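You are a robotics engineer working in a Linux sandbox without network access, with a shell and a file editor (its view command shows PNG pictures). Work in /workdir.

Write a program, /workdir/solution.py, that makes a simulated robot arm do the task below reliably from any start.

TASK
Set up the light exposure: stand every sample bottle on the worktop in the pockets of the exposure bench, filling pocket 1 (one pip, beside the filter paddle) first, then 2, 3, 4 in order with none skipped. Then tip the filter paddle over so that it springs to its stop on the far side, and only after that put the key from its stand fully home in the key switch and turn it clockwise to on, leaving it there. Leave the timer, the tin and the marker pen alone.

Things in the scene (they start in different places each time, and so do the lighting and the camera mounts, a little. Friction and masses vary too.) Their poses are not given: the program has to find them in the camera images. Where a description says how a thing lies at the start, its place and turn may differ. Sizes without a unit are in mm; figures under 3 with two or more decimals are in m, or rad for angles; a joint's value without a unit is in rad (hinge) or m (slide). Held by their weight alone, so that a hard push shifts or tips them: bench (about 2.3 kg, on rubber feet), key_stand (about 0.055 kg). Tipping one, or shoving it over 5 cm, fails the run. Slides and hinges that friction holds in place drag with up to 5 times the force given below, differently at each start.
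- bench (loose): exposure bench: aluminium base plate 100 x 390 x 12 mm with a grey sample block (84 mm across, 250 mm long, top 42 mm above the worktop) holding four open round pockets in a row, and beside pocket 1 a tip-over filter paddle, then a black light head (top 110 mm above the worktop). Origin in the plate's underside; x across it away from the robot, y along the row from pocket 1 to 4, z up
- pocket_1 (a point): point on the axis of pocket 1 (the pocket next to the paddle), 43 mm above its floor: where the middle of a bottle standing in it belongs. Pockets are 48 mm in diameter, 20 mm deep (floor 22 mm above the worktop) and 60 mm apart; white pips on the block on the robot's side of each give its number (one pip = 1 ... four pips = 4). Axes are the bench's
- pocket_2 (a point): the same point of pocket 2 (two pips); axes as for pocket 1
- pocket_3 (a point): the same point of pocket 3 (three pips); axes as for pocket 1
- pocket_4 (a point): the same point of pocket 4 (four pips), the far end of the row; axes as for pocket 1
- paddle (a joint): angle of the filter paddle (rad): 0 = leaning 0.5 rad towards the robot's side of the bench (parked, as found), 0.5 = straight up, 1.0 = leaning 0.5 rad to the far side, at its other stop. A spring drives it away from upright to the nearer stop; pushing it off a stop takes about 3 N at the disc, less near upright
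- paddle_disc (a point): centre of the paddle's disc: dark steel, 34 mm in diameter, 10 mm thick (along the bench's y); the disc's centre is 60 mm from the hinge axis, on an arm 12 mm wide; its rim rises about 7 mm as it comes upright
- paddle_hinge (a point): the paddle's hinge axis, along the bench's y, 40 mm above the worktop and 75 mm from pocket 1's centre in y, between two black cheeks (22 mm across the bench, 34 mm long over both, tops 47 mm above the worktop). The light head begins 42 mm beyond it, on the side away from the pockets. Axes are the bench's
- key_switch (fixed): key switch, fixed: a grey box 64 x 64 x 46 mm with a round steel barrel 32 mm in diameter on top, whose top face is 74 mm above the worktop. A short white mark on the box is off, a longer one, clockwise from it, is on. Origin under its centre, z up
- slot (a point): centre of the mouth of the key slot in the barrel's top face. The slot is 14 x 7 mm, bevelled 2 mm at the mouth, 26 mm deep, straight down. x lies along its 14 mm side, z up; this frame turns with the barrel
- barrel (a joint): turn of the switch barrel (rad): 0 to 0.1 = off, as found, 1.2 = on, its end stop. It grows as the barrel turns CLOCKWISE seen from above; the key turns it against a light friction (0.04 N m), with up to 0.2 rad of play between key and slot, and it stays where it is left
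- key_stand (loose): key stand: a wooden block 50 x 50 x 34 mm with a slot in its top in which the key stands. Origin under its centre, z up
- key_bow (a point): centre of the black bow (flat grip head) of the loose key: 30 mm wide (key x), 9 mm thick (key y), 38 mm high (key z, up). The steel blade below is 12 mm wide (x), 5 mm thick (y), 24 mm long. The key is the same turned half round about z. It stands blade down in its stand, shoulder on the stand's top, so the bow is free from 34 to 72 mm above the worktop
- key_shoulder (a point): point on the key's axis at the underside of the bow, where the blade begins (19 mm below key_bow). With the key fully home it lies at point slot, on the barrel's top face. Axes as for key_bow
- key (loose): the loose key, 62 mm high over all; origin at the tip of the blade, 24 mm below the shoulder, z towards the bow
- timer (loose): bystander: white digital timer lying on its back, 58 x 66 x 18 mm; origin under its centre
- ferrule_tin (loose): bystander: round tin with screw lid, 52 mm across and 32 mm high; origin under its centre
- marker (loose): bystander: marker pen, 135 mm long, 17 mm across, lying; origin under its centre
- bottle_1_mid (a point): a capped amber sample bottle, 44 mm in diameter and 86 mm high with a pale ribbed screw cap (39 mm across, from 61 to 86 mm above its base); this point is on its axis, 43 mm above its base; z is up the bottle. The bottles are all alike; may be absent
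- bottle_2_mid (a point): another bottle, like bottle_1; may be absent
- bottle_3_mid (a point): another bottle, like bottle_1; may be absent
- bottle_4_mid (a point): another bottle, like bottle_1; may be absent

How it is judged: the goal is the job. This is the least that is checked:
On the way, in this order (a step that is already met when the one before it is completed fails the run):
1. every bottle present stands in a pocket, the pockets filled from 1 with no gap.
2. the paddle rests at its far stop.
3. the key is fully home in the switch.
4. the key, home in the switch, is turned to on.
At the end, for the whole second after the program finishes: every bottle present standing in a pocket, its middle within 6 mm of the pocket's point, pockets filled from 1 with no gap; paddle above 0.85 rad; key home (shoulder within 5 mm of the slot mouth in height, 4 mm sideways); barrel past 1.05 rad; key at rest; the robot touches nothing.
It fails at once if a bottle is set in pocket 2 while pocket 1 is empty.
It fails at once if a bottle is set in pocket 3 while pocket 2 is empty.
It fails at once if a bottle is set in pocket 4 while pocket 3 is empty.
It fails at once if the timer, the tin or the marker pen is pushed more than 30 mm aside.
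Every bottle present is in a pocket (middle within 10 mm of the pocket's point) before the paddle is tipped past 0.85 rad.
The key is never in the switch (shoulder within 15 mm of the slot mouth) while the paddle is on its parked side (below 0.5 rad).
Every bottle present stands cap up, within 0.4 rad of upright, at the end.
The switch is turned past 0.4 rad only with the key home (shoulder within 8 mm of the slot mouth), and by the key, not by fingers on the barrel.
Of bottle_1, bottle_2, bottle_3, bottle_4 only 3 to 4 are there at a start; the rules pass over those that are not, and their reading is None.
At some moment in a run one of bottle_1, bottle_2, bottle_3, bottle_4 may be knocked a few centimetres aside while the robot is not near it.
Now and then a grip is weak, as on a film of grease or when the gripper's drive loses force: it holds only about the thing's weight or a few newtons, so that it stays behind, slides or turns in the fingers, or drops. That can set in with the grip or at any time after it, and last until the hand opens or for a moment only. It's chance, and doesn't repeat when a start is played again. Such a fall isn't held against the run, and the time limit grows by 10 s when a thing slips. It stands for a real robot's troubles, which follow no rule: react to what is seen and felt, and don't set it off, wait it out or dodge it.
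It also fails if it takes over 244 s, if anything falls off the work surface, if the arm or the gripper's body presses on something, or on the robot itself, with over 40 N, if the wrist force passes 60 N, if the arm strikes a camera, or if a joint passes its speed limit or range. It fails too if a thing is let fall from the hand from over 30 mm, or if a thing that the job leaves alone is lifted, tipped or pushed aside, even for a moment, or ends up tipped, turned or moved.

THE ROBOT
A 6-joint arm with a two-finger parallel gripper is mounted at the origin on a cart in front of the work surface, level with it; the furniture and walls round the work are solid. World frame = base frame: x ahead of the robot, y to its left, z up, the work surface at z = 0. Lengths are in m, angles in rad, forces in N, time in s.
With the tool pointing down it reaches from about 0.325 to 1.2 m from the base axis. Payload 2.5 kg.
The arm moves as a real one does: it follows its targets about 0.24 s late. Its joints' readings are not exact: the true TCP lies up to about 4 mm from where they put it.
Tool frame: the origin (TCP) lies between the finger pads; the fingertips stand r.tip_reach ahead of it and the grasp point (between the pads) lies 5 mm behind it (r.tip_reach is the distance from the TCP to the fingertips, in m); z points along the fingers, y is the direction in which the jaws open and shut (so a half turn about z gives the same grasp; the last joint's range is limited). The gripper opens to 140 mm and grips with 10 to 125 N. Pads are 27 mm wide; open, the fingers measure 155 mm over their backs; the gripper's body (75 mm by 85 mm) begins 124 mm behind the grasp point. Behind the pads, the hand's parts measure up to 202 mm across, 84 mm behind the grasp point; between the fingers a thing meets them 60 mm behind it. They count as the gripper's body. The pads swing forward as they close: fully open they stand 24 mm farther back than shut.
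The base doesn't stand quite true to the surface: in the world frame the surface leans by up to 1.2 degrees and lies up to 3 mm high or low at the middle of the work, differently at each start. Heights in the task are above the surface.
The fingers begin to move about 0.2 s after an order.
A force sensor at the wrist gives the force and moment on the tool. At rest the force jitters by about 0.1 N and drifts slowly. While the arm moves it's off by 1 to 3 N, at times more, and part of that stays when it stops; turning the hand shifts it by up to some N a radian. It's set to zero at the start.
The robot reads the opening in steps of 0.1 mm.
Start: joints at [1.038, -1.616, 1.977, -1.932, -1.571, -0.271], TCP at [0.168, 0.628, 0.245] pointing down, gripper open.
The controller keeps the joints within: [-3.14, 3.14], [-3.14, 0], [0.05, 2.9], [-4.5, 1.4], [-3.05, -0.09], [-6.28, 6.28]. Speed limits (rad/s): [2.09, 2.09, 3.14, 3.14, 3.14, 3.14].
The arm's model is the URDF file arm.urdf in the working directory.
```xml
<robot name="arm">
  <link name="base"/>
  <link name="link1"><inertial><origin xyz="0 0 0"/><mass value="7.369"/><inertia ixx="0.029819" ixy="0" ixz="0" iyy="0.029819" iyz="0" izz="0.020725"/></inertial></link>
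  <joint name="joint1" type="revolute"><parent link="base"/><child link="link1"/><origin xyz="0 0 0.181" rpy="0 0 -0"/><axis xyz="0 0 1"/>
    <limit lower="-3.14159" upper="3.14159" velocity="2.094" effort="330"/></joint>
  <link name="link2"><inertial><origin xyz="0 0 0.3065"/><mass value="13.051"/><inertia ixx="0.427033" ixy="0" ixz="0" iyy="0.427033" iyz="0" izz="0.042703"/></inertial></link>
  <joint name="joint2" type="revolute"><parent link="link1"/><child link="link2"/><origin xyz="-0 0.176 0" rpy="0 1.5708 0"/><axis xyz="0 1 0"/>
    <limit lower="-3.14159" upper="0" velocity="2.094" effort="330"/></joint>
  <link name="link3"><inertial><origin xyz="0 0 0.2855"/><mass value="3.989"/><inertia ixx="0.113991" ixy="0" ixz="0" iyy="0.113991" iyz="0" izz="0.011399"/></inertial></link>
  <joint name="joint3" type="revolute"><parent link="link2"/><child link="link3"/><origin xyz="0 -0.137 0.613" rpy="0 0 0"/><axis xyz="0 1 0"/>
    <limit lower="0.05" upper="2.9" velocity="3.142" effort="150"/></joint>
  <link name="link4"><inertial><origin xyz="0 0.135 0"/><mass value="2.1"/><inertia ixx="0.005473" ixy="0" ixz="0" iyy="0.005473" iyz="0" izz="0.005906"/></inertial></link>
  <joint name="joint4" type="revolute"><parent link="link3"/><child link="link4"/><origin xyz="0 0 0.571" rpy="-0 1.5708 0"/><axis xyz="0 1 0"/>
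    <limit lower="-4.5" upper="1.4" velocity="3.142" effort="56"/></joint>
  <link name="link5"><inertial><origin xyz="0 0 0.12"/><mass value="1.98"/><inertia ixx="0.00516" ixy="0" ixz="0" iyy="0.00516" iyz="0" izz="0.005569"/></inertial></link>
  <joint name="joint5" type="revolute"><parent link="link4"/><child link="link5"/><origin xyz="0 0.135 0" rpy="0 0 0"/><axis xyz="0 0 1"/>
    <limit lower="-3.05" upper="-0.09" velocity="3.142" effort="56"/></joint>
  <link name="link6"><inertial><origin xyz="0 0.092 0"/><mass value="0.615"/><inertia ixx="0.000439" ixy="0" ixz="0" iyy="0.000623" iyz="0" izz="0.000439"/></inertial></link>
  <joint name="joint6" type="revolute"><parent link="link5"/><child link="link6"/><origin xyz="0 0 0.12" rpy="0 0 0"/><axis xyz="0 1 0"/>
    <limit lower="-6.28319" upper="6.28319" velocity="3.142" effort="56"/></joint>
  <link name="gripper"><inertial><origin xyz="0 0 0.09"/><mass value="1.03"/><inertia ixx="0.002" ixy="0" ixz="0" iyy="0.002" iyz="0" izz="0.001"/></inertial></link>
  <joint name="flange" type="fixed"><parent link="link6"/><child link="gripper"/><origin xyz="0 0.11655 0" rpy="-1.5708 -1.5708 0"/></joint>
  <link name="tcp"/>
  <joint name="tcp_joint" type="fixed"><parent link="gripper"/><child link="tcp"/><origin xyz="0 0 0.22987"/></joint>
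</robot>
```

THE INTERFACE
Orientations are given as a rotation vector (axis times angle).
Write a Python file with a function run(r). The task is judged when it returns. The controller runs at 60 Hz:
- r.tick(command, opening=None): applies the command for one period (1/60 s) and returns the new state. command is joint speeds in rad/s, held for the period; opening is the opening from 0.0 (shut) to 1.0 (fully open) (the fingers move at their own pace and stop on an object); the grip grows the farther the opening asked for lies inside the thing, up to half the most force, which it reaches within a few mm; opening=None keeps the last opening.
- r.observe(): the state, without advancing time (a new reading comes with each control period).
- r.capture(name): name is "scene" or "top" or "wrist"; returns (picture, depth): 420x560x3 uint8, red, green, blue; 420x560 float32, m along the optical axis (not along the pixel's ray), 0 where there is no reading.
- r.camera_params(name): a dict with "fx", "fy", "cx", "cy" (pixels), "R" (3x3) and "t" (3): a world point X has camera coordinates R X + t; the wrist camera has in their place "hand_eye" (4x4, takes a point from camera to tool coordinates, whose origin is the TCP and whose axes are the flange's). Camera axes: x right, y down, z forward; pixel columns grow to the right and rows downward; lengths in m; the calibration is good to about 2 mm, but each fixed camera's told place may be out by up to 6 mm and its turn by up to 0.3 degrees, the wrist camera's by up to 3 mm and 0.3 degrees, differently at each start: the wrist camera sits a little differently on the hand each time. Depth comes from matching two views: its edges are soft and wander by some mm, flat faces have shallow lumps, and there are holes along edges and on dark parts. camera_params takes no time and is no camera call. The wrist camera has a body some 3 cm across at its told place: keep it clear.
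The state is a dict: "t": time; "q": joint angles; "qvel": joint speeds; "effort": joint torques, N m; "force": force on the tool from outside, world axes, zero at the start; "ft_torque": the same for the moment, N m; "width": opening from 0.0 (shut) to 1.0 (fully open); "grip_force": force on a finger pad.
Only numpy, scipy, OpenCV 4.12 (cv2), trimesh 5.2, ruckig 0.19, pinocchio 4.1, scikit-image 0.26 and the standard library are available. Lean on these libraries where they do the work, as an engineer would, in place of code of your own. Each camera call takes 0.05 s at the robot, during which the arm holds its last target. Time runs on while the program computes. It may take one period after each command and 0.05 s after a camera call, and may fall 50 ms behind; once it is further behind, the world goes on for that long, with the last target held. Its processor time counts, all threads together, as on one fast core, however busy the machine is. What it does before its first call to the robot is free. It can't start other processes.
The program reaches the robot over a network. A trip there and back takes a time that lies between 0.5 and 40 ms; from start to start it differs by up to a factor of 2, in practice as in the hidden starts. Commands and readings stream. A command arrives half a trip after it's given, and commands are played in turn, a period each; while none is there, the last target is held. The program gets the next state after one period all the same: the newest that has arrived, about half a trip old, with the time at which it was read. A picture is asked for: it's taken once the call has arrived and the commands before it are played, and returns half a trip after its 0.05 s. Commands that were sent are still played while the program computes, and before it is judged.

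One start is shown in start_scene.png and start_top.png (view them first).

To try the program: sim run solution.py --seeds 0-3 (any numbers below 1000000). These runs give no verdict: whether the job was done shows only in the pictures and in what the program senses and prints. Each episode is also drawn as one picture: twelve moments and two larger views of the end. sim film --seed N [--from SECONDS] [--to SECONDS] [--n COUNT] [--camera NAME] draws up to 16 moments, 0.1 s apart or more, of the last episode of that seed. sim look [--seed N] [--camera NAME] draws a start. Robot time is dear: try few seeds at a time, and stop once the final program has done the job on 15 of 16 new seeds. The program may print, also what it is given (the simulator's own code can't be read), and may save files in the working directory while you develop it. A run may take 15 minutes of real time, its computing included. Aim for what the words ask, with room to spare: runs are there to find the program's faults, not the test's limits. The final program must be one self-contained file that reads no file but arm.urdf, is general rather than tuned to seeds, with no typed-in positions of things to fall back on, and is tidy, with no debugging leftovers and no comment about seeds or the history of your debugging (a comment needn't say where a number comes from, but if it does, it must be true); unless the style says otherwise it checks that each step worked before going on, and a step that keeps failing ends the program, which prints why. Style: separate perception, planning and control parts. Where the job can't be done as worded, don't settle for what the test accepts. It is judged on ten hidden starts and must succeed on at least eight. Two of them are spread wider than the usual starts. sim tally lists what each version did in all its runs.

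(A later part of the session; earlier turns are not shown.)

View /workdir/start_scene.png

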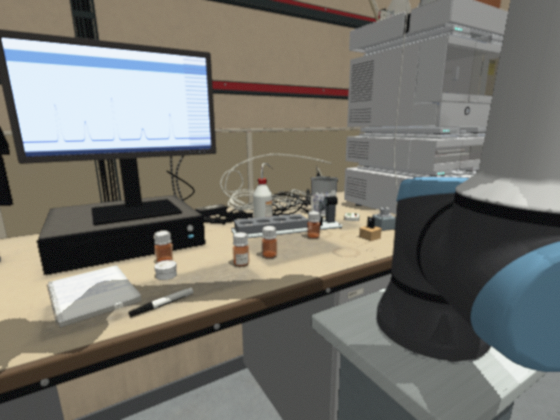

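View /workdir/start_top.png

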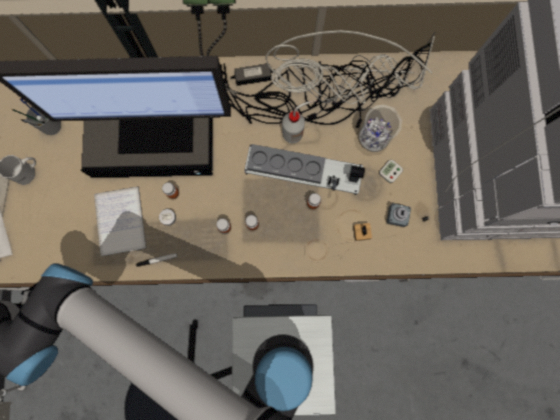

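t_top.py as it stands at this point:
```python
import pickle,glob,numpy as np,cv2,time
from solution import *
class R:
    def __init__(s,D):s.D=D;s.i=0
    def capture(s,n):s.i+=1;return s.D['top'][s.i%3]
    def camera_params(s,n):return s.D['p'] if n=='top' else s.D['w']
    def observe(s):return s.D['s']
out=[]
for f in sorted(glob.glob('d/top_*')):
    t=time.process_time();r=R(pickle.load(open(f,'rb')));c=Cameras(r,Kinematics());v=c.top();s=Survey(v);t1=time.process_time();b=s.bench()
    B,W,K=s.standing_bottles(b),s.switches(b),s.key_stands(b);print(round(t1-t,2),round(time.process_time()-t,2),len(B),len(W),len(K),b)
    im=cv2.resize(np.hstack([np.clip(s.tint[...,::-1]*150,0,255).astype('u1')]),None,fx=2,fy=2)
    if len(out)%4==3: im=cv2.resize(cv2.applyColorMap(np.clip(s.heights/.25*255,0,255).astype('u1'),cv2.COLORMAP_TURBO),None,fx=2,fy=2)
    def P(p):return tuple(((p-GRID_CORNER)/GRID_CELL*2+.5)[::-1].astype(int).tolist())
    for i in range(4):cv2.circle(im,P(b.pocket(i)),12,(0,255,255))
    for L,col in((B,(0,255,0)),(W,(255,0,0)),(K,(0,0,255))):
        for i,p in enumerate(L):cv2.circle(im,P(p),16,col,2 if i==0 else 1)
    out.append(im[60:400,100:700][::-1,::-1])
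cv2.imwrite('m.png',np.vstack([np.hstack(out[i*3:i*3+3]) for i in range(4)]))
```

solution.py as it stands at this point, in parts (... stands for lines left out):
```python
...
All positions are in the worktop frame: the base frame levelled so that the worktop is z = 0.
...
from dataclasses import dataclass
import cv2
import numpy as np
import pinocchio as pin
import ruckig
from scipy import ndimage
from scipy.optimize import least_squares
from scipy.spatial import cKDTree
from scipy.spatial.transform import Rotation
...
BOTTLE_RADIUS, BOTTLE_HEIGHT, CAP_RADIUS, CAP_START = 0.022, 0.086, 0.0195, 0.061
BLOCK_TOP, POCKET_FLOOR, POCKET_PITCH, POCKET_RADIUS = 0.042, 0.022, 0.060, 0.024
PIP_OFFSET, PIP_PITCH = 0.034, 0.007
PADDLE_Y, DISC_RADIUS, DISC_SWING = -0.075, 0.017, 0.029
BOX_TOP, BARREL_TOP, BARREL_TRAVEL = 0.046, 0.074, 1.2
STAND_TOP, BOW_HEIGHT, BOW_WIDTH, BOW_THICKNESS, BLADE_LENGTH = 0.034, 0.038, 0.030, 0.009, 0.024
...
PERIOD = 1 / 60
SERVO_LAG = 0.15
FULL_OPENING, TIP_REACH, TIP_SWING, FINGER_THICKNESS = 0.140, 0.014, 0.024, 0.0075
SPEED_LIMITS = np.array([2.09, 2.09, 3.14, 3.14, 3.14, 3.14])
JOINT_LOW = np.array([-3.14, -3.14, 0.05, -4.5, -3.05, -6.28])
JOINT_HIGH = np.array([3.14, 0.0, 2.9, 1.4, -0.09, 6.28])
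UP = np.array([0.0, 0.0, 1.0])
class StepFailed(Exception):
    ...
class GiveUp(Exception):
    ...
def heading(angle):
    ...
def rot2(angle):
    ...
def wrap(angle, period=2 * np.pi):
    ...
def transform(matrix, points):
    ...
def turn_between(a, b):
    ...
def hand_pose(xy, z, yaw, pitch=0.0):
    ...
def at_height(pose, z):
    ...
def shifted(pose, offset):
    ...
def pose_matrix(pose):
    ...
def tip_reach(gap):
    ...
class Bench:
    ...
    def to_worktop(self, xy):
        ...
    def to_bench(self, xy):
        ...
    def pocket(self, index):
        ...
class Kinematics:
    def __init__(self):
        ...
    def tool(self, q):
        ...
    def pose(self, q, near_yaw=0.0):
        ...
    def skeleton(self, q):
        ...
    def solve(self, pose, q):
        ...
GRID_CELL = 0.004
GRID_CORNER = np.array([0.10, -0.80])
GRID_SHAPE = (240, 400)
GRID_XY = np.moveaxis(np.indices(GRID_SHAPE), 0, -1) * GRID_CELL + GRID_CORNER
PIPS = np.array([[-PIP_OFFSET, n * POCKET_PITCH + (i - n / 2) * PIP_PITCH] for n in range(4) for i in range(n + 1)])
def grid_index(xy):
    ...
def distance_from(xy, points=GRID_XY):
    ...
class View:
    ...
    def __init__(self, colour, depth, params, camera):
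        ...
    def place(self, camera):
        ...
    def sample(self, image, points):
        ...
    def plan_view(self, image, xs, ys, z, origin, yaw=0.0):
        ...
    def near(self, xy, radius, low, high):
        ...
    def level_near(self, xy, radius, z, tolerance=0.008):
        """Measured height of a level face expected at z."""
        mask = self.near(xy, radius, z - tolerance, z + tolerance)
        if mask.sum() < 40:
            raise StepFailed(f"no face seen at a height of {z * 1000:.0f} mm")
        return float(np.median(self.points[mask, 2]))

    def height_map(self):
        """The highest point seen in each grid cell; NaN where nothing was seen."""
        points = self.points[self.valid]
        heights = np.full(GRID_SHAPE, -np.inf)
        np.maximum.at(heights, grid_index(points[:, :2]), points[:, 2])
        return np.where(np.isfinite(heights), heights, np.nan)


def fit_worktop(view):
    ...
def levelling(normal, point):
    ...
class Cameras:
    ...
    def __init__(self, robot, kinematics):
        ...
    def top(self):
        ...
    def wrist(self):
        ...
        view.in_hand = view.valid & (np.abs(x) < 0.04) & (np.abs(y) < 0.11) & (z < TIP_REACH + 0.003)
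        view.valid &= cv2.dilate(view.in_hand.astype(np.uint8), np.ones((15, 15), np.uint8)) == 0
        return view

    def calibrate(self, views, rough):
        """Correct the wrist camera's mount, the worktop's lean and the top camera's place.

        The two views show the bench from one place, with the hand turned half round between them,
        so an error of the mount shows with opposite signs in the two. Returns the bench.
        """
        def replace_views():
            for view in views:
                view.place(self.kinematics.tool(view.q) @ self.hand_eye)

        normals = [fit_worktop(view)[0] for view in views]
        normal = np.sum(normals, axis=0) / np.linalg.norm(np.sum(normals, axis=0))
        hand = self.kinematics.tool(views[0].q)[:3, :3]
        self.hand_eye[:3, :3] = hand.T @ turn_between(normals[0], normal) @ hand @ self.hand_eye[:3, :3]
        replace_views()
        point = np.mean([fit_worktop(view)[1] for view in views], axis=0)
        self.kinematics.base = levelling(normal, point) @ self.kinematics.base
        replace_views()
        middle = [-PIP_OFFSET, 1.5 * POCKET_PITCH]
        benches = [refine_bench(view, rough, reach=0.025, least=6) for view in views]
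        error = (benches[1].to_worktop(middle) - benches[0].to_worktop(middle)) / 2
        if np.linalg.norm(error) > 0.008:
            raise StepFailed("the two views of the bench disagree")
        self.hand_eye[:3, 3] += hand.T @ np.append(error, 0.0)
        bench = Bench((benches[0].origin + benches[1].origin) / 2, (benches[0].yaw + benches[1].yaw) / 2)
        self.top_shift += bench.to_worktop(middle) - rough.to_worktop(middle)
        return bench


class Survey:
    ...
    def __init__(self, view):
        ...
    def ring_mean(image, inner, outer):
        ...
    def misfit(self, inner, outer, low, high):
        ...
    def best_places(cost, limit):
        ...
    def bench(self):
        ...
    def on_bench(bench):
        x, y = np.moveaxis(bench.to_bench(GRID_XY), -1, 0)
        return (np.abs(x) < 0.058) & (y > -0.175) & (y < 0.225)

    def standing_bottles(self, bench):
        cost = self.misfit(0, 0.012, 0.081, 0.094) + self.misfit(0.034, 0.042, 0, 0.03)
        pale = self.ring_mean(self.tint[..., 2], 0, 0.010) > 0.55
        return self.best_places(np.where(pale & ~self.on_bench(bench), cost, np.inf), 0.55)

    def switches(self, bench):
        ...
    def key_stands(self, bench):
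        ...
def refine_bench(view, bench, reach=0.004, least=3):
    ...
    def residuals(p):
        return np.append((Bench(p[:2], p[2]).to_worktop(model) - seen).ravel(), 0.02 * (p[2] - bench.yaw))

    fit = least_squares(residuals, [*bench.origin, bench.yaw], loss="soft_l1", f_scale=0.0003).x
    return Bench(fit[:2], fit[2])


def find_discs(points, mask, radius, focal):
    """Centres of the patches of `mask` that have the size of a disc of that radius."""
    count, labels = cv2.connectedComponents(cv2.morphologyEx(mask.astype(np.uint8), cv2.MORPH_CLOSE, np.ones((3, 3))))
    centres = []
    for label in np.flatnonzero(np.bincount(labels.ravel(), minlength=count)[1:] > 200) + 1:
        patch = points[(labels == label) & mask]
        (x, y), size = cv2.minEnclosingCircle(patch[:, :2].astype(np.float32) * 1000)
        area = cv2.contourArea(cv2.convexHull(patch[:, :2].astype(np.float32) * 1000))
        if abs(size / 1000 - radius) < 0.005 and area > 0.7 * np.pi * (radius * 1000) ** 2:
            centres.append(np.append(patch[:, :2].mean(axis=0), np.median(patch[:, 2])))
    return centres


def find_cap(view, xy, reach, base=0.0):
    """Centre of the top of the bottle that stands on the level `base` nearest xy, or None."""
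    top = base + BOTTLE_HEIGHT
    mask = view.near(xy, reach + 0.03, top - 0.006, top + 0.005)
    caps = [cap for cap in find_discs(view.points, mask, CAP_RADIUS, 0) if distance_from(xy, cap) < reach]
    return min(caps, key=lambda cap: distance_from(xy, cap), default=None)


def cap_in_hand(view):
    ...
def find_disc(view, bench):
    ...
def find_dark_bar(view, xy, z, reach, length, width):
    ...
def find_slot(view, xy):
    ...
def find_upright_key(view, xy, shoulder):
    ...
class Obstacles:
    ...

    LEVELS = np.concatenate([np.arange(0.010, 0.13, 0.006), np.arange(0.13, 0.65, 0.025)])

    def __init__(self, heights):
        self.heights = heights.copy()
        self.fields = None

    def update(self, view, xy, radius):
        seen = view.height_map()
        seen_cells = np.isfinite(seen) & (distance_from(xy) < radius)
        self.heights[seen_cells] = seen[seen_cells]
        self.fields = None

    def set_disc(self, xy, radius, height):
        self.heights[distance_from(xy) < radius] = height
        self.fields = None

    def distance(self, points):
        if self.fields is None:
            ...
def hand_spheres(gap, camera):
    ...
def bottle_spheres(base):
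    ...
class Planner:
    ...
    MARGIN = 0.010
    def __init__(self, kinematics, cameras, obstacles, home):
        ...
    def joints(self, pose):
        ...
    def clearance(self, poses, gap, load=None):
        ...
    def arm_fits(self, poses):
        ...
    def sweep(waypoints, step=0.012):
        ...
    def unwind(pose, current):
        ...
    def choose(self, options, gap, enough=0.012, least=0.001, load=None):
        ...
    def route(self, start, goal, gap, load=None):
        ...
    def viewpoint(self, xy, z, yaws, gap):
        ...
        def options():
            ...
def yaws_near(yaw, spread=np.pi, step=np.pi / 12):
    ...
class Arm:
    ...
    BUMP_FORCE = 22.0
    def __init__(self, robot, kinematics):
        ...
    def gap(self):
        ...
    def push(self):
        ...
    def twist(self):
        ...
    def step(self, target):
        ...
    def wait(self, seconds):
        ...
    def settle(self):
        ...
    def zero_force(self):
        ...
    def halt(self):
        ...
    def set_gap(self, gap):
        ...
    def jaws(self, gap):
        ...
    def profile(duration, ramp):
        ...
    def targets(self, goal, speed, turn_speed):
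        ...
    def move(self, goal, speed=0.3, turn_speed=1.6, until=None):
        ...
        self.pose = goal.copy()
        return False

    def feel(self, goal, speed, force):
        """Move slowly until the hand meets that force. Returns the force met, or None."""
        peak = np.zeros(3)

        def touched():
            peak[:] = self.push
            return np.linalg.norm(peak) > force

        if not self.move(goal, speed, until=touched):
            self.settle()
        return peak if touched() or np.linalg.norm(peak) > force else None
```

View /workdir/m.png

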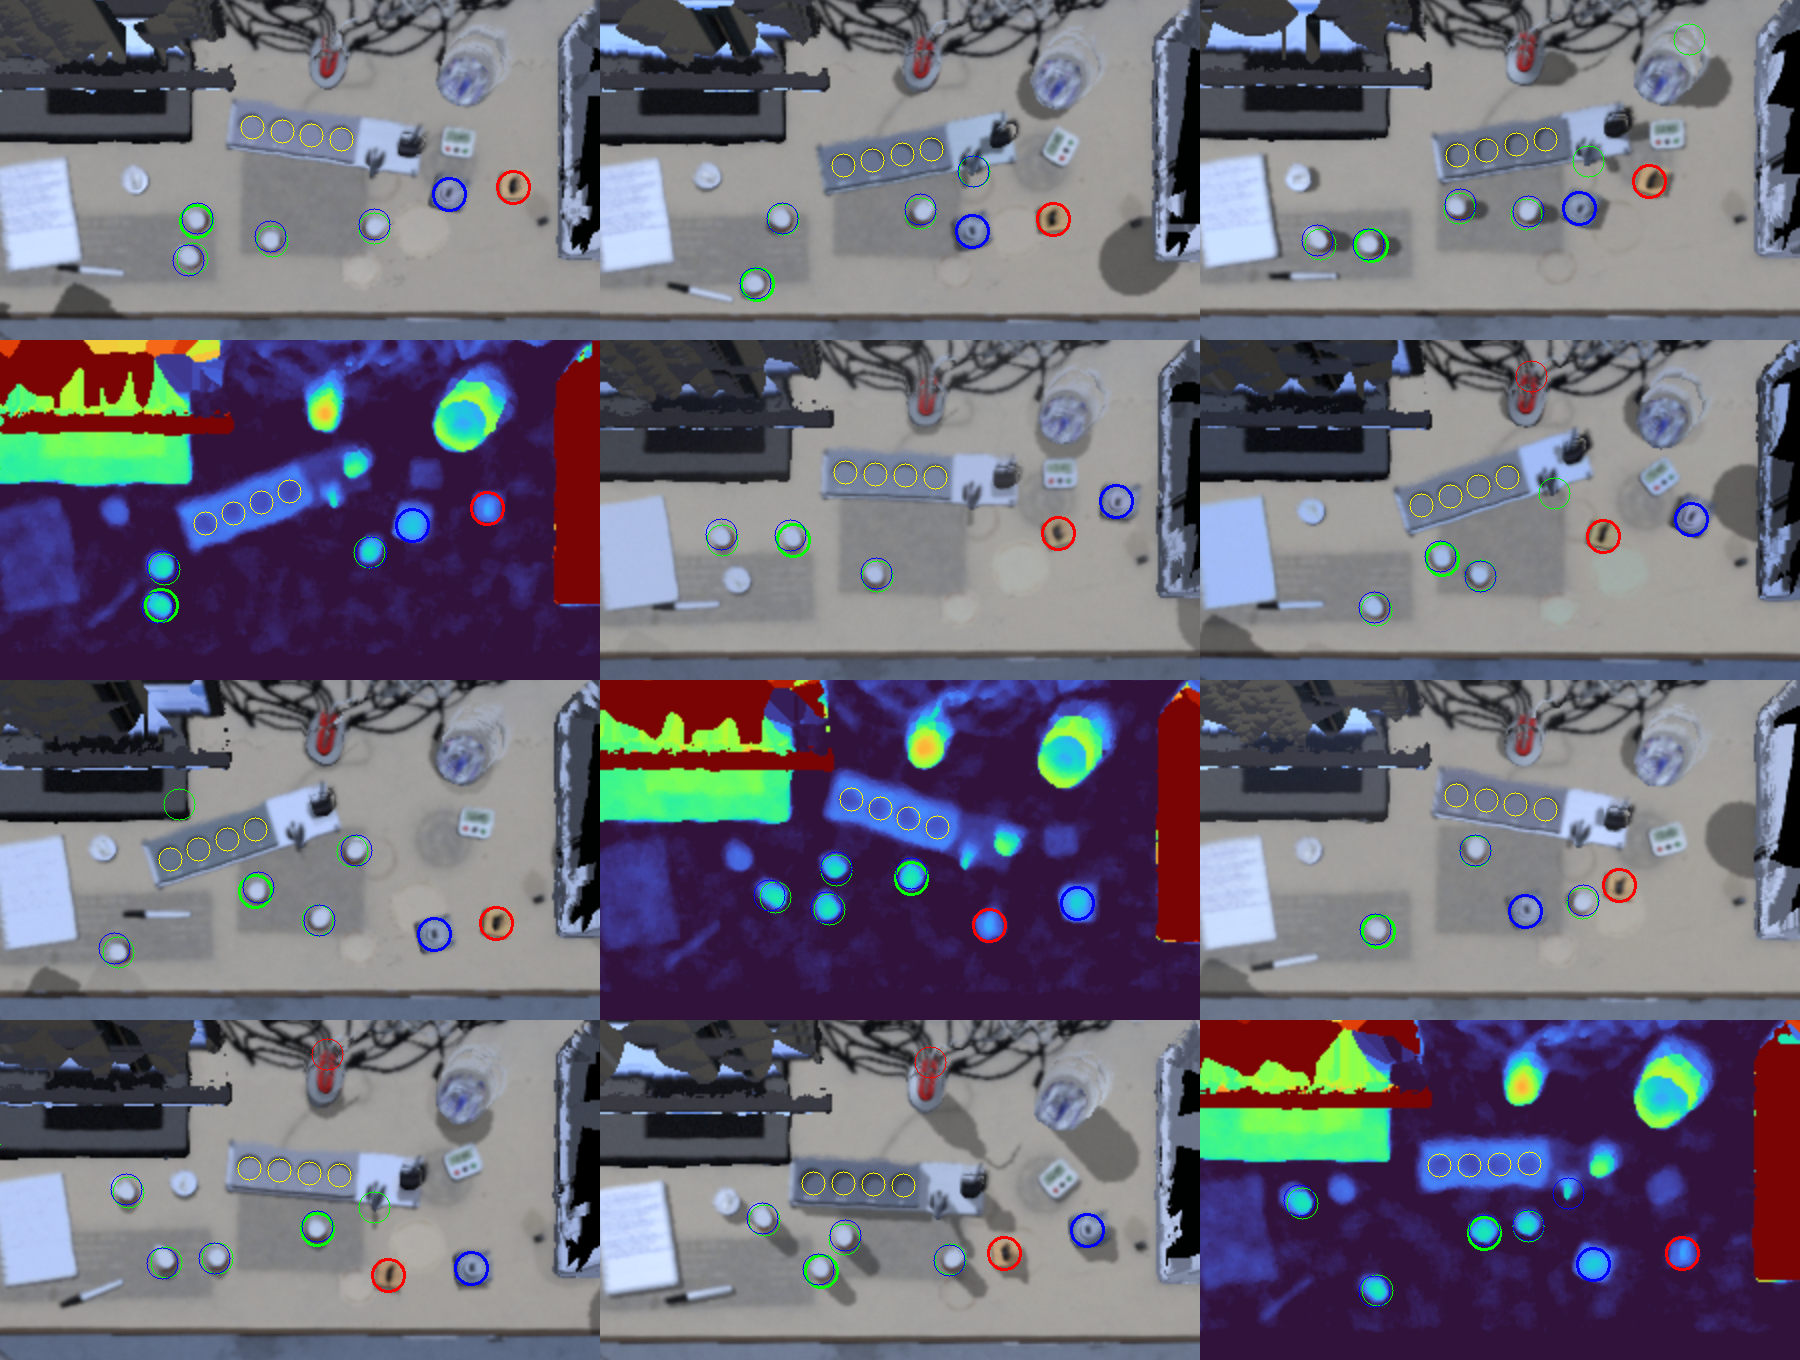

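```bash
cd /workdir; cat > t2.py <<'E'
exec(open('t_top.py').read().split('out=[]')[0])
np.set_printoptions(precision=4,suppress=True,linewidth=170)
for f in sorted(glob.glob('d/top_*')):
    r=R(pickle.load(open(f,'rb')));c=Cameras(r,Kinematics());v=c.top();s=Survey(v);b=s.bench()
    F=[s.ring_mean(s.heights,0,.009)*1e3,s.ring_mean(s.heights,0.014,.02)*1e3,s.ring_mean(s.heights,.023,.029)*1e3,s.ring_mean(s.heights,0.034,.042)*1e3,s.ring_mean(s.tint[...,2],0,.01)*100,s.ring_mean(s.tint[...,2]/s.tint[...,0],0,.028)*100]
    g=lambda p:' '.join('%d'%x[grid_index(p)] for x in F)
    print('B',[g(p) for p in s.standing_bottles(b)],'S',g(s.switches(b)[0]),'K',g(s.key_stands(b)[0]))
D=pickle.load(open('d/p1.pkl','rb'));S={s[0]:s for s in D['shots']}
class R2(R):
    n=None
    def capture(s,n):return s.D['top'][0] if n=='top' else S[s.n][1]
    def observe(s):return S[s.n][2] if s.n else s.D['log'][0][1]
r=R2(D);k=Kinematics();c=Cameras(r,k);s=Survey(c.top());b=s.bench();print(b)
def V(n):r.n=n;return c.wrist()
t=time.process_time();h=c.hand_eye.copy();b=c.calibrate([V('bench'),V('bench180')],b);print(b,time.process_time()-t,c.top_shift,c.hand_eye[:3,3]-h[:3,3])
for n in('bench','bench180','paddle','b_lo'):print(refine_bench(V(n),b))
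print(find_disc(V('paddle'),b))
for n in('b_hi','b_lo','b_lo2'):print(find_cap(V(n),[.47,.054],.04),find_cap(V(n),[.52,.15],.04))
for n in('key','sw','sw90','paddle'):print(find_slot(V(n),[.38,-.236]))
print(find_upright_key(V('key'),[.436,-.384],.034))
E
python t2.py
```

```text
B ['82 66 22 3 150 111', '83 62 22 3 152 112', '82 58 18 2 151 114', '81 61 18 3 152 113'] S 71 58 44 19 95 131 K 53 38 25 5 37 74
B ['83 46 15 3 151 112', '81 54 17 2 151 110', '80 50 16 3 143 112', '57 21 14 9 70 118', '87 85 74 54 63 109'] S 73 61 48 21 93 139 K 54 37 24 5 36 70
B ['81 63 22 5 153 112', '84 57 18 3 151 111', '84 49 18 4 149 110', '81 45 16 4 148 112', '71 26 18 11 70 119', '82 74 67 61 112 107', '85 54 35 28 60 116'] S 72 59 44 19 95 134 K 53 35 22 4 45 71
B ['84 62 19 2 152 117', '83 61 21 4 151 118', '80 54 18 2 152 116', '92 86 71 52 76 109'] S 66 58 45 19 95 138 K 50 35 22 4 38 78
B ['87 71 27 6 150 113', '83 55 24 6 151 111', '83 55 12 1 148 115'] S 71 58 44 21 99 130 K 56 40 25 5 49 77
B ['85 61 21 4 155 120', '80 54 15 1 155 120', '81 54 20 4 150 119', '73 19 2 0 89 158', '48 21 13 9 70 117'] S 71 55 41 13 99 136 K 48 34 19 2 42 77
B ['83 71 27 4 154 113', '86 64 26 8 154 111', '81 61 23 3 151 111', '83 59 17 2 152 114', '94 83 70 46 57 124'] S 72 60 45 21 89 134 K 54 37 26 6 33 71
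B ['85 63 21 4 155 119', '84 66 25 5 155 118', '83 63 22 4 154 119', '79 54 16 3 155 119'] S 70 57 44 21 110 142 K 53 37 23 2 44 85
B ['85 57 19 4 149 111', '82 66 23 4 149 111', '82 58 22 4 150 108', '85 76 65 60 195 164'] S 68 55 42 17 99 135 K 56 39 26 6 48 72
B ['84 65 25 4 155 111', '83 69 26 3 154 111', '85 54 18 4 154 112', '80 63 25 5 154 110', '66 23 16 10 64 115', '95 58 32 23 64 117', '88 83 67 51 62 114'] S 73 61 48 24 95 137 K 50 35 22 4 40 67
B ['85 68 27 5 151 110', '83 50 19 5 151 109', '83 59 17 2 151 110', '79 54 11 2 152 112'] S 74 64 50 25 99 135 K 47 31 19 2 40 70
B ['82 60 22 2 153 112', '81 62 21 6 149 111', '83 58 19 2 151 114', '90 28 12 8 101 130', '80 48 17 3 148 113', '65 18 12 7 62 120'] S 69 57 45 21 117 134 K 47 32 20 2 29 73
Bench(origin=array([ 0.624, -0.16 ]), yaw=np.float64(-0.10471975511965978))
Bench(origin=array([ 0.6227, -0.1597]), yaw=np.float64(-0.08727367203511299)) 0.22582560700000087 [-0.0029 -0.0001] [ 0.0016 -0.0022 -0.    ]
Bench(origin=array([ 0.6227, -0.1597]), yaw=np.float64(-0.08734069407641501))
Bench(origin=array([ 0.6227, -0.1596]), yaw=np.float64(-0.08735377907200706))
Bench(origin=array([ 0.6211, -0.1594]), yaw=np.float64(-0.08729758699927792))
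Traceback (most recent call last):
  File "/workdir/t2.py", line 16, in <module>
    for n in('bench','bench180','paddle','b_lo'):print(refine_bench(V(n),b))
                                                       ~~~~~~~~~~~~^^^^^^^^
  File "/workdir/solution.py", line 397, in refine_bench
    raise StepFailed("the bench's pips are not in view")
solution.StepFailed: the bench's pips are not in view
```

```bash
cd /workdir; python - <<'E'
s=open('solution.py').read()
def rep(a,b):
    global s
    assert s.count(a)==1,a
    s=s.replace(a,b)
rep('''        cost = self.misfit(0, 0.012, 0.081, 0.094) + self.misfit(0.034, 0.042, 0, 0.03)
        pale = self.ring_mean(self.tint[..., 2], 0, 0.010) > 0.55
        return self.best_places(np.where(pale & ~self.on_bench(bench), cost, np.inf), 0.55)''',
'''        cost = (self.misfit(0, 0.010, 0.080, 0.094) + 0.5 * self.misfit(0.013, 0.018, 0.05, 0.094)
                + self.misfit(0.034, 0.042, 0, 0.015))
        pale = self.ring_mean(self.tint[..., 2], 0, 0.010) > 0.65
        return self.best_places(np.where(pale & ~self.on_bench(bench), cost, np.inf), 0.55)''')
rep('''        return (np.abs(x) < 0.058) & (y > -0.175) & (y < 0.225)''','''        return (np.abs(x) < 0.058) & (y > -0.175) & (y < 0.225) | (np.hypot(x + 0.05, y - PADDLE_Y) < 0.03)''')
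rep('''        points = self.points[self.valid]
        heights''','''        points = self.points[self.valid if mask is None else mask]
        heights''')
rep('def height_map(self):','''def off_edges(self):
        """Mask of the valid pixels away from jumps in depth, where readings float between two faces."""
        window = np.ones((3, 3), np.uint8)
        nearest = cv2.erode(np.where(self.depth > 0, self.depth, 9).astype(np.float32), window)
        return self.valid & (cv2.dilate(self.depth, window) - nearest < 0.008)

    def height_map(self, mask=None):''')
rep('''    def update(self, view, xy, radius):
        seen = view.height_map()
        seen_cells = np.isfinite(seen) & (distance_from(xy) < radius)
        self.heights[seen_cells] = seen[seen_cells]
''','''    def update(self, view):
        """Take over what a wrist view shows. Tall things are kept, as it may look in under them."""
        seen = view.height_map(view.off_edges())
        fresh = np.isfinite(seen) & (self.heights < 0.125)
        self.heights[fresh] = seen[fresh]
''')
rep('''        The two views show the bench from one place, with the hand turned half round between them,
        so an error of the mount shows with opposite signs in the two. Returns the bench.''','''        The first two views show the bench from one place, with the hand turned half round between them,
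        so an error of the mount shows with opposite signs in the two. The third is the second moved
        along the row, which shows the camera's turn about the tool's axis. Returns the bench.''')
rep("normals = [fit_worktop(view)[0] for view in views]","normals = [fit_worktop(view)[0] for view in views[:2]]")
rep("for view in views], axis=0)\n        self.kinematics.base","for view in views[:2]], axis=0)\n        self.kinematics.base")
rep('''        benches = [refine_bench(view, rough, reach=0.025, least=6) for view in views]
''','''        benches = [refine_bench(view, rough, reach=0.025, least=6) for view in views[:2]]
''')
rep('''        bench = Bench((benches[0].origin + benches[1].origin) / 2, (benches[0].yaw + benches[1].yaw) / 2)
''','''        replace_views()
        bench = refine_bench(views[1], benches[1], reach=0.010)
        drift = refine_bench(views[2], bench).origin - bench.origin
        travel = views[2].camera[:2, 3] - views[1].camera[:2, 3]
        twist = (travel[1] * drift[0] - travel[0] * drift[1]) / (travel @ travel)
        self.hand_eye[:3] = Rotation.from_rotvec([0, 0, np.clip(twist, -0.015, 0.015)]).as_matrix() @ self.hand_eye[:3]
        replace_views()
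        bench = refine_bench(views[1], bench)
''')
rep("def find_discs(points, mask, radius, focal):","def find_discs(points, mask, radius):")
rep("CAP_RADIUS, 0)","CAP_RADIUS)")
rep('''        peak = np.zeros(3)

        def touched():
            peak[:] = self.push
            return np.linalg.norm(peak) > force

        if not self.move(goal, speed, until=touched):
            self.settle()
        return peak if touched() or np.linalg.norm(peak) > force else None
''','''        met = []

        def touched():
            if np.linalg.norm(self.push) > force:
                met.append(self.push)
            return bool(met)

        if not self.move(goal, speed, until=touched):
            self.settle()
            touched()
        return met[0] if met else None

    def lower_into(self, pose, depth, speed, force, slack):
        """Lower the load from `pose` by `depth` into a hole, stepping the way that the hole's rim pushes it.

        Returns whether it went down to within `slack` of that depth.
        """
        aim, bottom = pose.copy(), pose[2] - depth
        for attempt in range(8):
            self.zero_force()
            met = self.feel(at_height(aim, bottom - slack), speed, force)
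            if self.pose[2] < bottom + slack:
                return True
            print("  rim", met.round(1), round(self.pose[2] - bottom, 4))
            sideways = np.linalg.norm(met[:2])
            self.move(shifted(self.pose, [0, 0, 0.004]), 0.05)
            if sideways > 0.25 * force:
                aim = shifted(aim, 0.0012 * met[:2] / sideways)
            else:
                aim = shifted(pose, (0.002 + 0.0003 * attempt) * heading(2.4 * attempt))
            self.move(at_height(aim, self.pose[2]), 0.05)
        return False
''')
s+='''

# ====================================================================== the job

TRAVEL_HEIGHT = 0.14
BOTTLE_GAP, RELEASE_GAP, KEY_GAP = 0.064, 0.056, 0.030
TRIES = 5


def say(arm, text):
    print(f"{arm.state['t']:6.1f} s  {text}")


class Job:
    def __init__(self, robot):
        self.kinematics = Kinematics()
        self.cameras = Cameras(robot, self.kinematics)
        self.arm = Arm(robot, self.kinematics)
        self.home = self.arm.pose.copy()
        survey = Survey(self.cameras.top())
        self.bench = survey.bench()
        self.obstacles = Obstacles(survey.heights)
        self.planner = Planner(self.kinematics, self.cameras, self.obstacles, self.arm.target.copy())
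        self.loose = survey.standing_bottles(self.bench)
        self.switch = survey.switches(self.bench)[0]
        self.stand = survey.key_stands(self.bench)[0]
        self.filled = 0
        for xy in self.loose:
            self.obstacles.set_disc(xy, BOTTLE_RADIUS, BOTTLE_HEIGHT)

    def run(self):
        self.repeat("calibrating the wrist camera", self.calibrate)
        while self.loose and self.filled < 4:
            self.repeat(f"filling pocket {self.filled + 1}", self.fill_next_pocket)
        self.repeat("tipping the paddle", self.tip_paddle)
        self.repeat("putting the key in", self.insert_key)
        self.repeat("turning the key", self.turn_key)
        self.rise()
        say(self.arm, "done")

    def repeat(self, name, step):
        for _ in range(TRIES):
            say(self.arm, name)
            try:
                return step()
            except StepFailed as failure:
                reason = failure
                say(self.arm, f"  did not work: {reason}")
        raise GiveUp(f"{name} failed {TRIES} times, last because {reason}")

    # ------------------------------------------------------------------ getting about

    def rise(self):
        self.arm.move(at_height(self.arm.pose, max(self.arm.pose[2], TRAVEL_HEIGHT)), 0.2)

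    def go(self, pose, gap):
        """Travel with an empty hand."""
        self.rise()
        self.arm.set_gap(gap)
        for waypoint in self.planner.route(self.arm.pose, pose, gap):
            self.arm.move(waypoint, 0.4)

    def look(self):
        self.arm.settle()
        view = self.cameras.wrist()
        self.obstacles.update(view)
        return view

    def look_down_on(self, xy, yaw, gap, z=TRAVEL_HEIGHT):
        self.go(self.planner.viewpoint(xy, z, yaws_near(yaw), gap), gap)
        return self.look()

    def calibrate(self):
        row = self.bench.yaw + np.pi / 2

        def options():
            for x in (-PIP_OFFSET, -PIP_OFFSET - 0.01):
                for z in (0.15, 0.18, 0.21):
                    for side in (1, -1):
                        first = hand_pose(self.bench.to_worktop([x, 0.09]), z, row)
                        second = shifted(first, [0, 0, 0, side * np.pi])
                        yield [first, second, shifted(second, -0.09 * heading(row))]

        poses = self.planner.choose(options(), 0.07, enough=0.02, least=0.01)
        self.go(poses[0], 0.07)
        views = []
        for pose in poses:
            self.arm.move(shifted(pose, [0, 0, 0, 0 if views else self.arm.pose[3] - pose[3]]))
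            self.arm.wait(0.2)
            self.arm.settle()
            views.append(self.cameras.wrist())
        self.bench = self.cameras.calibrate(views, self.bench)
        self.arm.pose = self.kinematics.pose(self.arm.target, self.arm.pose[3])
        self.obstacles.shift(self.cameras.top_shift)
        for place in (*self.loose, self.switch, self.stand):
            place += self.cameras.top_shift
        for view in views:
            self.obstacles.update(view)
        self.bench = refine_bench(views[2], self.bench)

    # ------------------------------------------------------------------ bottles

    def fill_next_pocket(self):
        arm, pocket = self.arm, self.bench.pocket(self.filled)
        row = self.bench.yaw + np.pi / 2
        self.loose.sort(key=lambda xy: distance_from(pocket, xy))
        view = self.look_down_on(self.loose[0], row, BOTTLE_GAP)
        cap = find_cap(view, self.loose[0], 0.08)
        if cap is None:
            raise StepFailed("the bottle is not where it was")
        self.loose[0] = cap[:2]
        floor = view.level_near(cap, 0.1, 0.0)
        self.obstacles.set_disc(cap, 0.034, 0.0)
        reach = tip_reach(2 * BOTTLE_RADIUS)
        over, grasp = self.planner.choose(
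            ([hand_pose(cap, TRAVEL_HEIGHT, yaw), hand_pose(cap, floor + tips + reach, yaw)]
             for tips in (0.032, 0.046, 0.066) for yaw in yaws_near(row)), BOTTLE_GAP, enough=0.008)
        base = grasp[2] - floor
        self.go(over, BOTTLE_GAP)
        arm.zero_force()
        if arm.feel(at_height(arm.pose, grasp[2]), 0.12, 10.0) is not None:
            raise StepFailed("the fingers met something on the way down")
        arm.jaws(0.025)
        held_gap = arm.gap
        held = cap_in_hand(self.cameras.wrist())
        print("  held", held, held_gap, arm.state["grip_force"], arm.push.round(1), grasp)
        load = bottle_spheres(base)

        def ways_in():
            for low in (0.026, 0.054, 0.086, 0.10, 0.125):
                for turn in (0, 0.3, -0.3, 0.6, -0.6):
                    for yaw in (row + turn, row + turn - np.pi):
                        for aside in (0.0, 0.035, -0.035):
                            gate = self.bench.to_worktop([-0.092, self.filled * POCKET_PITCH + aside])
                            high = base + max(low, BLOCK_TOP + 0.016)
                            yield [hand_pose(gate, base + low, yaw), hand_pose(gate, high, yaw),
                                   hand_pose(pocket, high, yaw)]

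        way = self.planner.choose((way for way in ways_in() if self.planner.clearance(
            self.planner.sweep([way[-1], at_height(way[-1], base + POCKET_FLOOR)]), RELEASE_GAP) > 0.002),
            held_gap, enough=0.006, load=load)
        lifted = at_height(arm.pose, floor + base + 0.026)
        path = self.planner.route(lifted, way[0], held_gap, load)
        path += [shifted(pose, [0, 0, 0, path[-1][3] - pose[3]]) for pose in way[1:]]
        arm.move(lifted, 0.15)
        arm.settle()
        print("  lifted", cap_in_hand(self.cameras.wrist()), arm.gap, arm.state["grip_force"], arm.push.round(1))
        for waypoint in path:
            arm.move(waypoint, 0.22)
        arm.settle()
        held = cap_in_hand(self.cameras.wrist())
        print("  over", held, arm.gap, arm.state["grip_force"], np.round(path, 3).tolist())
        if held is None:
            raise GiveUp("lost")
        floor = self.view_floor
        entry = hand_pose(pocket - held[0] * heading(arm.pose[3]), floor + base + BLOCK_TOP + 0.005, arm.pose[3])
        arm.move(entry, 0.1)
        if not arm.lower_into(entry, BLOCK_TOP + 0.005 - POCKET_FLOOR, 0.015, 5.0, 0.004):
            raise StepFailed("the bottle does not go into the pocket")
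        print("  down", arm.pose[2] - base, arm.push.round(1))
        arm.jaws(RELEASE_GAP)
        self.loose.pop(0)
        arm.move(at_height(arm.pose, 0.145), 0.2)
        arm.jaws(0.085)
        view = self.look()
        cap = find_cap(view, pocket, 0.006, POCKET_FLOOR)
        if cap is None:
            raise StepFailed("the bottle does not stand in the pocket")
        try:
            self.bench = refine_bench(view, self.bench)
        except StepFailed as e:
            print(e)
        print("  seated", cap[:2] - pocket, cap[2], self.bench.pocket(self.filled) - pocket)
        self.filled += 1

    view_floor = 0.0

    # ------------------------------------------------------------------ paddle

    def tip_paddle(self):
        arm, bench = self.arm, self.bench
        row = bench.yaw + np.pi / 2
        disc = find_disc(self.look_down_on(bench.to_worktop([-0.04, PADDLE_Y]), row, KEY_GAP, 0.15), bench)
        print("  disc", disc)
        start = bench.to_worktop(disc - [DISC_RADIUS + FINGER_THICKNESS + 0.014, 0])
        end = bench.to_worktop(disc + [2 * DISC_SWING - 0.008 - DISC_RADIUS - FINGER_THICKNESS, 0])
        z = 0.084 + TIP_REACH
        over, _ = self.planner.choose(([hand_pose(start, 0.15, yaw), hand_pose(start, z, yaw)]
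                                       for yaw in (row, row - np.pi)), 0.0, enough=0.004)
        self.go(over, 0.0)
        arm.zero_force()
        if arm.feel(at_height(arm.pose, z), 0.08, 8.0) is not None:
            raise StepFailed("the fingers met something on the way down")
        met = arm.feel(hand_pose(end, z, arm.pose[3]), 0.04, 14.0)
        arm.move(shifted(arm.pose, -0.008 * heading(bench.yaw)), 0.1)
        arm.move(at_height(arm.pose, 0.15), 0.2)
        after = find_disc(self.look_down_on(bench.to_worktop([-0.02, PADDLE_Y]), arm.pose[3], KEY_GAP, 0.15), bench)
        print("  disc", after, met)
        if after[0] - disc[0] < 2 * DISC_SWING - 0.007:
            raise StepFailed("the paddle is not at its far stop")

    # ------------------------------------------------------------------ key

    def insert_key(self):
        arm = self.arm
        slot, slot_yaw = find_slot(self.look_down_on(self.switch, arm.pose[3], KEY_GAP, 0.11), self.switch)
        view = self.look_down_on(self.stand, arm.pose[3], KEY_GAP, 0.11)
        key, key_yaw = find_upright_key(view, self.stand, STAND_TOP)
        print("  key", key, key_yaw, slot, slot_yaw, view.level_near(key, 0.025, STAND_TOP))
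        key[2] = view.level_near(key, 0.025, STAND_TOP)
        self.obstacles.set_disc(key, 0.024, STAND_TOP)
        grip = 0.009 + TIP_REACH
        into = self.planner.choose(([hand_pose(slot, slot[2] + grip + 0.04, yaw), hand_pose(slot, slot[2] + grip + 0.004, yaw),
                                     hand_pose(slot, slot[2] + grip + 0.004, yaw - 1.5)]
                                    for yaw in sorted((wrap(slot_yaw), wrap(slot_yaw + np.pi)), key=lambda a: abs(wrap(a - arm.pose[3])))), KEY_GAP, least=-0.01, enough=0.0)[0]
        over, grasp = self.planner.choose(([hand_pose(key, 0.11, yaw), hand_pose(key, key[2] + grip + 0.003, yaw)]
                                           for yaw in sorted((wrap(key_yaw), wrap(key_yaw + np.pi)), key=lambda a: abs(wrap(a - into[3])))), KEY_GAP, enough=0.002, least=-0.01)
        for waypoint in self.planner.route(arm.pose, over, KEY_GAP):
            arm.move(waypoint)
        arm.zero_force()
        if arm.feel(at_height(arm.pose, key[2] + grip), 0.08, 8.0) is not None:
            raise StepFailed("the fingers met something on the way down")
        arm.jaws(0.0)
        print("  held", arm.gap, arm.state["grip_force"], arm.push.round(1))
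        self.cameras.wrist()
        arm.move(shifted(arm.pose, [0, 0, 0.034]), 0.06)
        self.cameras.wrist()
        load = np.array([(0, 0, grip + z, 0.007) for z in (0.006, 0.017)])
        for waypoint in self.planner.route(arm.pose, into, BOW_THICKNESS, load):
            arm.move(waypoint, 0.2)
        arm.settle()
        self.cameras.wrist()
        entry = at_height(arm.pose, slot[2] + grip + BLADE_LENGTH + 0.004)
        arm.move(entry, 0.1)
        if not arm.lower_into(entry, BLADE_LENGTH + 0.004, 0.012, 6.0, 0.003):
            raise StepFailed("the key does not go into the slot")
        print("  home", arm.pose[2] - slot[2] - grip, arm.push.round(1))
        self.slot, self.slot_yaw = slot, slot_yaw

    def turn_key(self):
        arm = self.arm
        start = arm.pose.copy()
        arm.zero_force()
        jammed = lambda: arm.twist[2] > 0.35
        stopped = arm.move(shifted(start, [0, 0, 0, -1.0]), turn_speed=0.7, until=jammed)
        stopped = stopped or arm.move(shifted(start, [0, 0, 0, -1.55]), turn_speed=0.2, until=jammed)
        print("  turned", stopped, start[3] - arm.pose[3], arm.twist.round(2), arm.push.round(1))
        arm.jaws(KEY_GAP)
        view = self.look_down_on(self.slot[:2], arm.pose[3], KEY_GAP, 0.14)
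        key, yaw = find_upright_key(view, self.slot[:2], self.slot[2])
        print("  key", key - self.slot, wrap(self.slot_yaw - yaw, np.pi))


def run(r):
    try:
        Job(r).run()
    except (GiveUp, StepFailed) as failure:
        print(f"stopped: {failure}")
'''
rep('''    def set_disc(self''','''    def shift(self, xy):
        self.heights = ndimage.shift(self.heights, xy / GRID_CELL, order=0, mode="nearest")
        self.fields = None

    def set_disc(self''')
open('solution.py','w').write(s)
E
cat > harness.py <<'E'

_run=run
def run(r):
    import pickle,time,traceback
    class W:
        tip_reach=r.tip_reach
        def __init__(s):s.log=[];s.shots=[]
        def tick(s,v,o=None):
            x=r.tick(v,o);s.log.append((o,x));return x
        def observe(s):return r.observe()
        def camera_params(s,n):return r.camera_params(n)
        def capture(s,n):
            x=r.capture(n);s.shots.append((n,x,r.observe()));return x
    w=W()
    try:_run(w)
    except Exception:print(traceback.format_exc())
    f='d/run_%d.pkl'%(time.time_ns()//1000%10**10);print(f)
    pickle.dump(dict(log=w.log,shots=w.shots,p={n:r.camera_params(n) for n in('top','wrist','scene')}),open(f,'wb'))
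E
cat > dev.sh <<'E'
cat solution.py $2 harness.py > dev.py; sim run dev.py --seeds $1
E
sed -i "s/V('bench'),V('bench180')\]/V('bench'),V('bench180'),V('paddle')]/; s/'paddle','b_lo'):print(refine/'paddle'):print(refine/" t2.py; python t2.py
```

```text
B ['82 66 22 3 150 111', '81 60 18 1 152 114', '83 62 22 3 152 112', '81 61 18 3 152 113'] S 71 58 44 19 95 131 K 53 38 25 5 37 74
B ['81 57 11 2 150 113', '81 54 17 2 151 110', '80 56 13 3 149 113'] S 73 61 48 21 93 139 K 54 37 24 5 36 70
B ['80 62 26 4 152 112', '83 56 16 2 149 110', '84 57 18 3 151 111', '81 45 16 4 148 112'] S 72 59 44 19 95 134 K 53 35 22 4 45 71
B ['84 62 19 2 152 117', '82 64 21 3 153 119', '80 56 18 2 153 117'] S 66 58 45 19 95 138 K 50 35 22 4 38 78
B ['86 71 30 5 149 113', '83 55 12 1 148 115', '83 55 24 6 151 111'] S 71 58 44 21 99 130 K 56 40 25 5 49 77
B ['85 65 20 3 154 120', '81 60 17 3 155 121', '80 54 15 1 155 120', '73 19 2 0 89 158'] S 71 55 41 13 99 136 K 48 34 19 2 42 77
B ['83 71 27 4 154 113', '83 59 17 2 152 114', '81 61 23 3 151 111', '85 71 30 5 153 112'] S 72 60 45 21 89 134 K 54 37 26 6 33 71
B ['84 67 22 3 155 120', '80 66 24 2 156 121', '83 66 28 4 155 119', '79 54 16 3 155 119'] S 70 57 44 21 110 142 K 53 37 23 2 44 85
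B ['81 58 23 3 150 108', '81 66 27 3 149 112', '84 58 20 3 149 112'] S 68 55 42 17 99 135 K 56 39 26 6 48 72
B ['83 67 27 3 153 112', '83 69 26 3 154 111', '84 61 17 2 153 113', '80 63 25 5 154 110'] S 73 61 48 24 95 137 K 50 35 22 4 40 67
B ['84 68 27 4 152 111', '83 59 17 2 151 110', '81 64 17 4 153 111', '79 54 11 2 152 112'] S 74 64 50 25 99 135 K 47 31 19 2 40 70
B ['81 63 22 1 150 112', '83 58 19 2 151 114', '80 48 17 3 148 113', '80 65 26 5 151 113', '90 28 12 8 101 130'] S 69 57 45 21 117 134 K 47 32 20 2 29 73
Bench(origin=array([ 0.624, -0.16 ]), yaw=np.float64(-0.10471975511965978))
Bench(origin=array([ 0.622 , -0.1597]), yaw=np.float64(-0.09628259463214614)) 0.4380409160000003 [-0.0028  0.0001] [ 0.0014 -0.0016 -0.    ]
Bench(origin=array([ 0.622 , -0.1595]), yaw=np.float64(-0.09633014526419813))
Bench(origin=array([ 0.622 , -0.1596]), yaw=np.float64(-0.09632288780679638))
Bench(origin=array([ 0.6216, -0.1601]), yaw=np.float64(-0.10199668110607048))
[-0.0576 -0.0761]
[0.4746 0.0621 0.0854] [0.5266 0.1668 0.0856]
[0.4748 0.062  0.0852] [0.5263 0.1669 0.0852]
[0.4746 0.0621 0.0852] [0.5263 0.1668 0.0853]
(array([ 0.3831, -0.242 ,  0.0734]), np.float64(-2.9926905289072456))
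(array([ 0.3836, -0.2428,  0.0738]), np.float64(-2.9801200885781736))
(array([ 0.3828, -0.2432,  0.0737]), np.float64(-2.9914550819238586))
(array([ 0.3825, -0.2422,  0.0735]), np.float64(-2.979644020130051))
(array([ 0.4389, -0.3881,  0.0333]), np.float64(2.7480814702487044))
```

```bash
cd /workdir; python - <<'E'
s=open('solution.py').read()
def rep(a,b):
    global s
    assert s.count(a)==1,a
    s=s.replace(a,b)
rep('''        cost = (self.misfit(0, 0.010, 0.080, 0.094) + 0.5 * self.misfit(0.013, 0.018, 0.05, 0.094)
                + self.misfit(0.034, 0.042, 0, 0.015))
        pale = self.ring_mean(self.tint[..., 2], 0, 0.010) > 0.65
        return self.best_places(np.where(pale & ~self.on_bench(bench), cost, np.inf), 0.55)''','''        cost = self.misfit(0, 0.010, 0.080, 0.094) + self.misfit(0.034, 0.042, 0, 0.015)
        pale = self.ring_mean(self.tint[..., 2], 0, 0.010) > 0.65
        wide = self.ring_mean(self.heights, 0.014, 0.020) > 0.04
        return self.best_places(np.where(pale & wide & ~self.on_bench(bench), cost, np.inf), 0.55)''')
rep("0.02 * (p[2] - bench.yaw)","0.0003 * (p[2] - bench.yaw) / reach")
open('solution.py','w').write(s)
E
python t_top.py | cut -c1-20; sh dev.sh 0
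```

```text
0.11 0.67 5 6 1 Benc
0.09 0.73 4 4 1 Benc
0.09 0.72 4 5 1 Benc
0.1 0.72 3 4 1 Bench
0.09 0.72 3 5 1 Benc
0.09 0.72 4 5 2 Benc
0.09 0.7 4 6 1 Bench
0.09 0.74 4 7 1 Benc
0.09 0.68 4 5 1 Benc
0.09 0.66 4 6 2 Benc
0.08 0.65 4 5 2 Benc
0.09 0.8 5 6 1 Bench
seed 0: ran (92.22 s, 2.09 s of it while the program computed)
  peaks (forces smoothed over 0.04 s; joint_speed as a share of its limit): {'wrist_N': 17.92, 'joint_speed': 0.51}
  printed:
       0.0 s  calibrating the wrist camera
       8.3 s  filling pocket 1
      held [ 0.0012279   0.00159664 -0.04066284] 0.03976700000000001 61.549962759017944 [-0.   0.   6.2] [ 0.47550048 -0.13524907  0.04363175  1.47411218  0.        ]
      lifted [ 0.00086682  0.0018699  -0.04066688] 0.03976700000000001 61.61456689238548 [-0.3  0.2 -1.4]
      over [ 0.00102984  0.00193692 -0.04064529] 0.03976700000000001 61.62821352481842 [[0.476, -0.135, 0.07, 1.474, 0.0], [0.53, -0.151, 0.07, 1.474, 0.0], [0.53, -0.151, 0.07, 1.474, 0.0], [0.53, -0.151, 0.102, 1.474, 0.0], [0.622, -0.16, 0.102, 1.474, 0.0]]
      down 0.022481271310352477 [-1.5  0.8 11.1]
      seated [0.00075697 0.00012584] 0.10710898789228601 [-1.81439952e-06  5.28215062e-06]
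      21.9 s  filling pocket 2
      held [ 0.00116862  0.00159035 -0.04067882] 0.03976700000000001 61.570561453700066 [ 0.2 -0.2  6.2] [0.47440552 0.06036446 0.04385483 1.47409017 0.        ]
      lifted [ 0.00093675  0.0014136  -0.04062705] 0.03976700000000001 61.61379709839821 [-0.  -0.  -1.4]
      over [ 0.0009353   0.00177903 -0.04062445] 0.03976700000000001 61.625709906220436 [[0.474, 0.06, 0.07, 1.474, 0.0], [0.536, -0.091, 0.07, 1.474, 0.0], [0.536, -0.091, 0.07, 1.474, 0.0], [0.536, -0.091, 0.102, 1.474, 0.0], [0.628, -0.1, 0.102, 1.474, 0.0]]
      down 0.022522288439437294 [-2.   1.  12.1]
      seated [0.00113255 0.00048957] 0.1070686077197389 [1.98793738e-05 1.99314819e-04]
      34.9 s  filling pocket 3
      held [ 0.00117024  0.00135251 -0.04062885] 0.03976700000000001 61.701590269804 [0.6 0.2 5.8] [0.52750987 0.16815409 0.04395775 1.47409918 0.        ]
      lifted [ 0.00115303  0.00126361 -0.04059699] 0.03976700000000001 61.58615805208683 [-0.   0.2 -0.8]
      over [ 0.00047413  0.0010193  -0.04061657] 0.03976700000000001 61.59945175051689 [[0.528, 0.168, 0.07, 1.474, 0.0], [0.542, -0.031, 0.07, 1.474, 0.0], [0.542, -0.031, 0.07, 1.474, 0.0], [0.542, -0.031, 0.102, 1.474, 0.0], [0.633, -0.04, 0.102, 1.474, 0.0]]
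      down 0.02254788772078295 [-2.1  0.7 12.5]
      seated [0.00064142 0.0009902 ] 0.10708382663355076 [-6.95297654e-06  2.02466966e-04]
      48.0 s  filling pocket 4
      held [ 0.00075228  0.00155947 -0.04060423] 0.03976700000000001 61.58628523349762 [0.3 0.4 6.1] [0.43787578 0.25414131 0.04429937 1.47406234 0.        ]
      lifted [ 0.0006563   0.00111982 -0.04059933] 0.03976700000000001 61.61682106554508 [-0.1  0.3 -0.9]
      over [ 0.0007539   0.00164425 -0.04060026] 0.03976700000000001 61.630051508545876 [[0.438, 0.254, 0.07, 1.474, 0.0], [0.548, 0.029, 0.07, 1.474, 0.0], [0.548, 0.029, 0.07, 1.474, 0.0], [0.548, 0.029, 0.102, 1.474, 0.0], [0.639, 0.02, 0.102, 1.474, 0.0]]
      down 0.022701216862566723 [-1.8  0.6  9.9]
      seated [0.00081393 0.00063246] 0.10718188530087971 [1.24954294e-05 1.35210700e-04]
      61.5 s  tipping the paddle
      disc [-0.05749057 -0.07525373]
      disc [-0.05321219 -0.0761601 ] [-13.59078547   2.00942675  11.46264609]
      68.5 s    did not work: the paddle is not at its far stop
      68.5 s  tipping the paddle
      disc [-0.05362083 -0.07597721]
      disc [-0.04945469 -0.07619698] [-13.87455255   1.61190486  12.40700065]
      74.0 s    did not work: the paddle is not at its far stop
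      74.0 s  tipping the paddle
      disc [-0.04977797 -0.07617263]
      disc [-0.04552319 -0.07669026] [-14.39544871   1.9998621   12.46728718]
      79.6 s    did not work: the paddle is not at its far stop
      79.6 s  tipping the paddle
      disc [-0.04633645 -0.07668864]
      disc [-0.04247086 -0.07685681] [-12.1053566    1.90380157  10.28624739]
      85.1 s    did not work: the paddle is not at its far stop
      85.1 s  tipping the paddle
      disc [-0.04307213 -0.07676381]
      disc [-0.03871405 -0.07726743] [-13.8957449    1.86698781  12.20147354]
      90.7 s    did not work: the paddle is not at its far stop
    stopped: tipping the paddle failed 5 times, last because the paddle is not at its far stop
    d/run_5922366253.pkl
seed 0 drawn, picture: /workdir/pics/film_15_0.png
1 run
```

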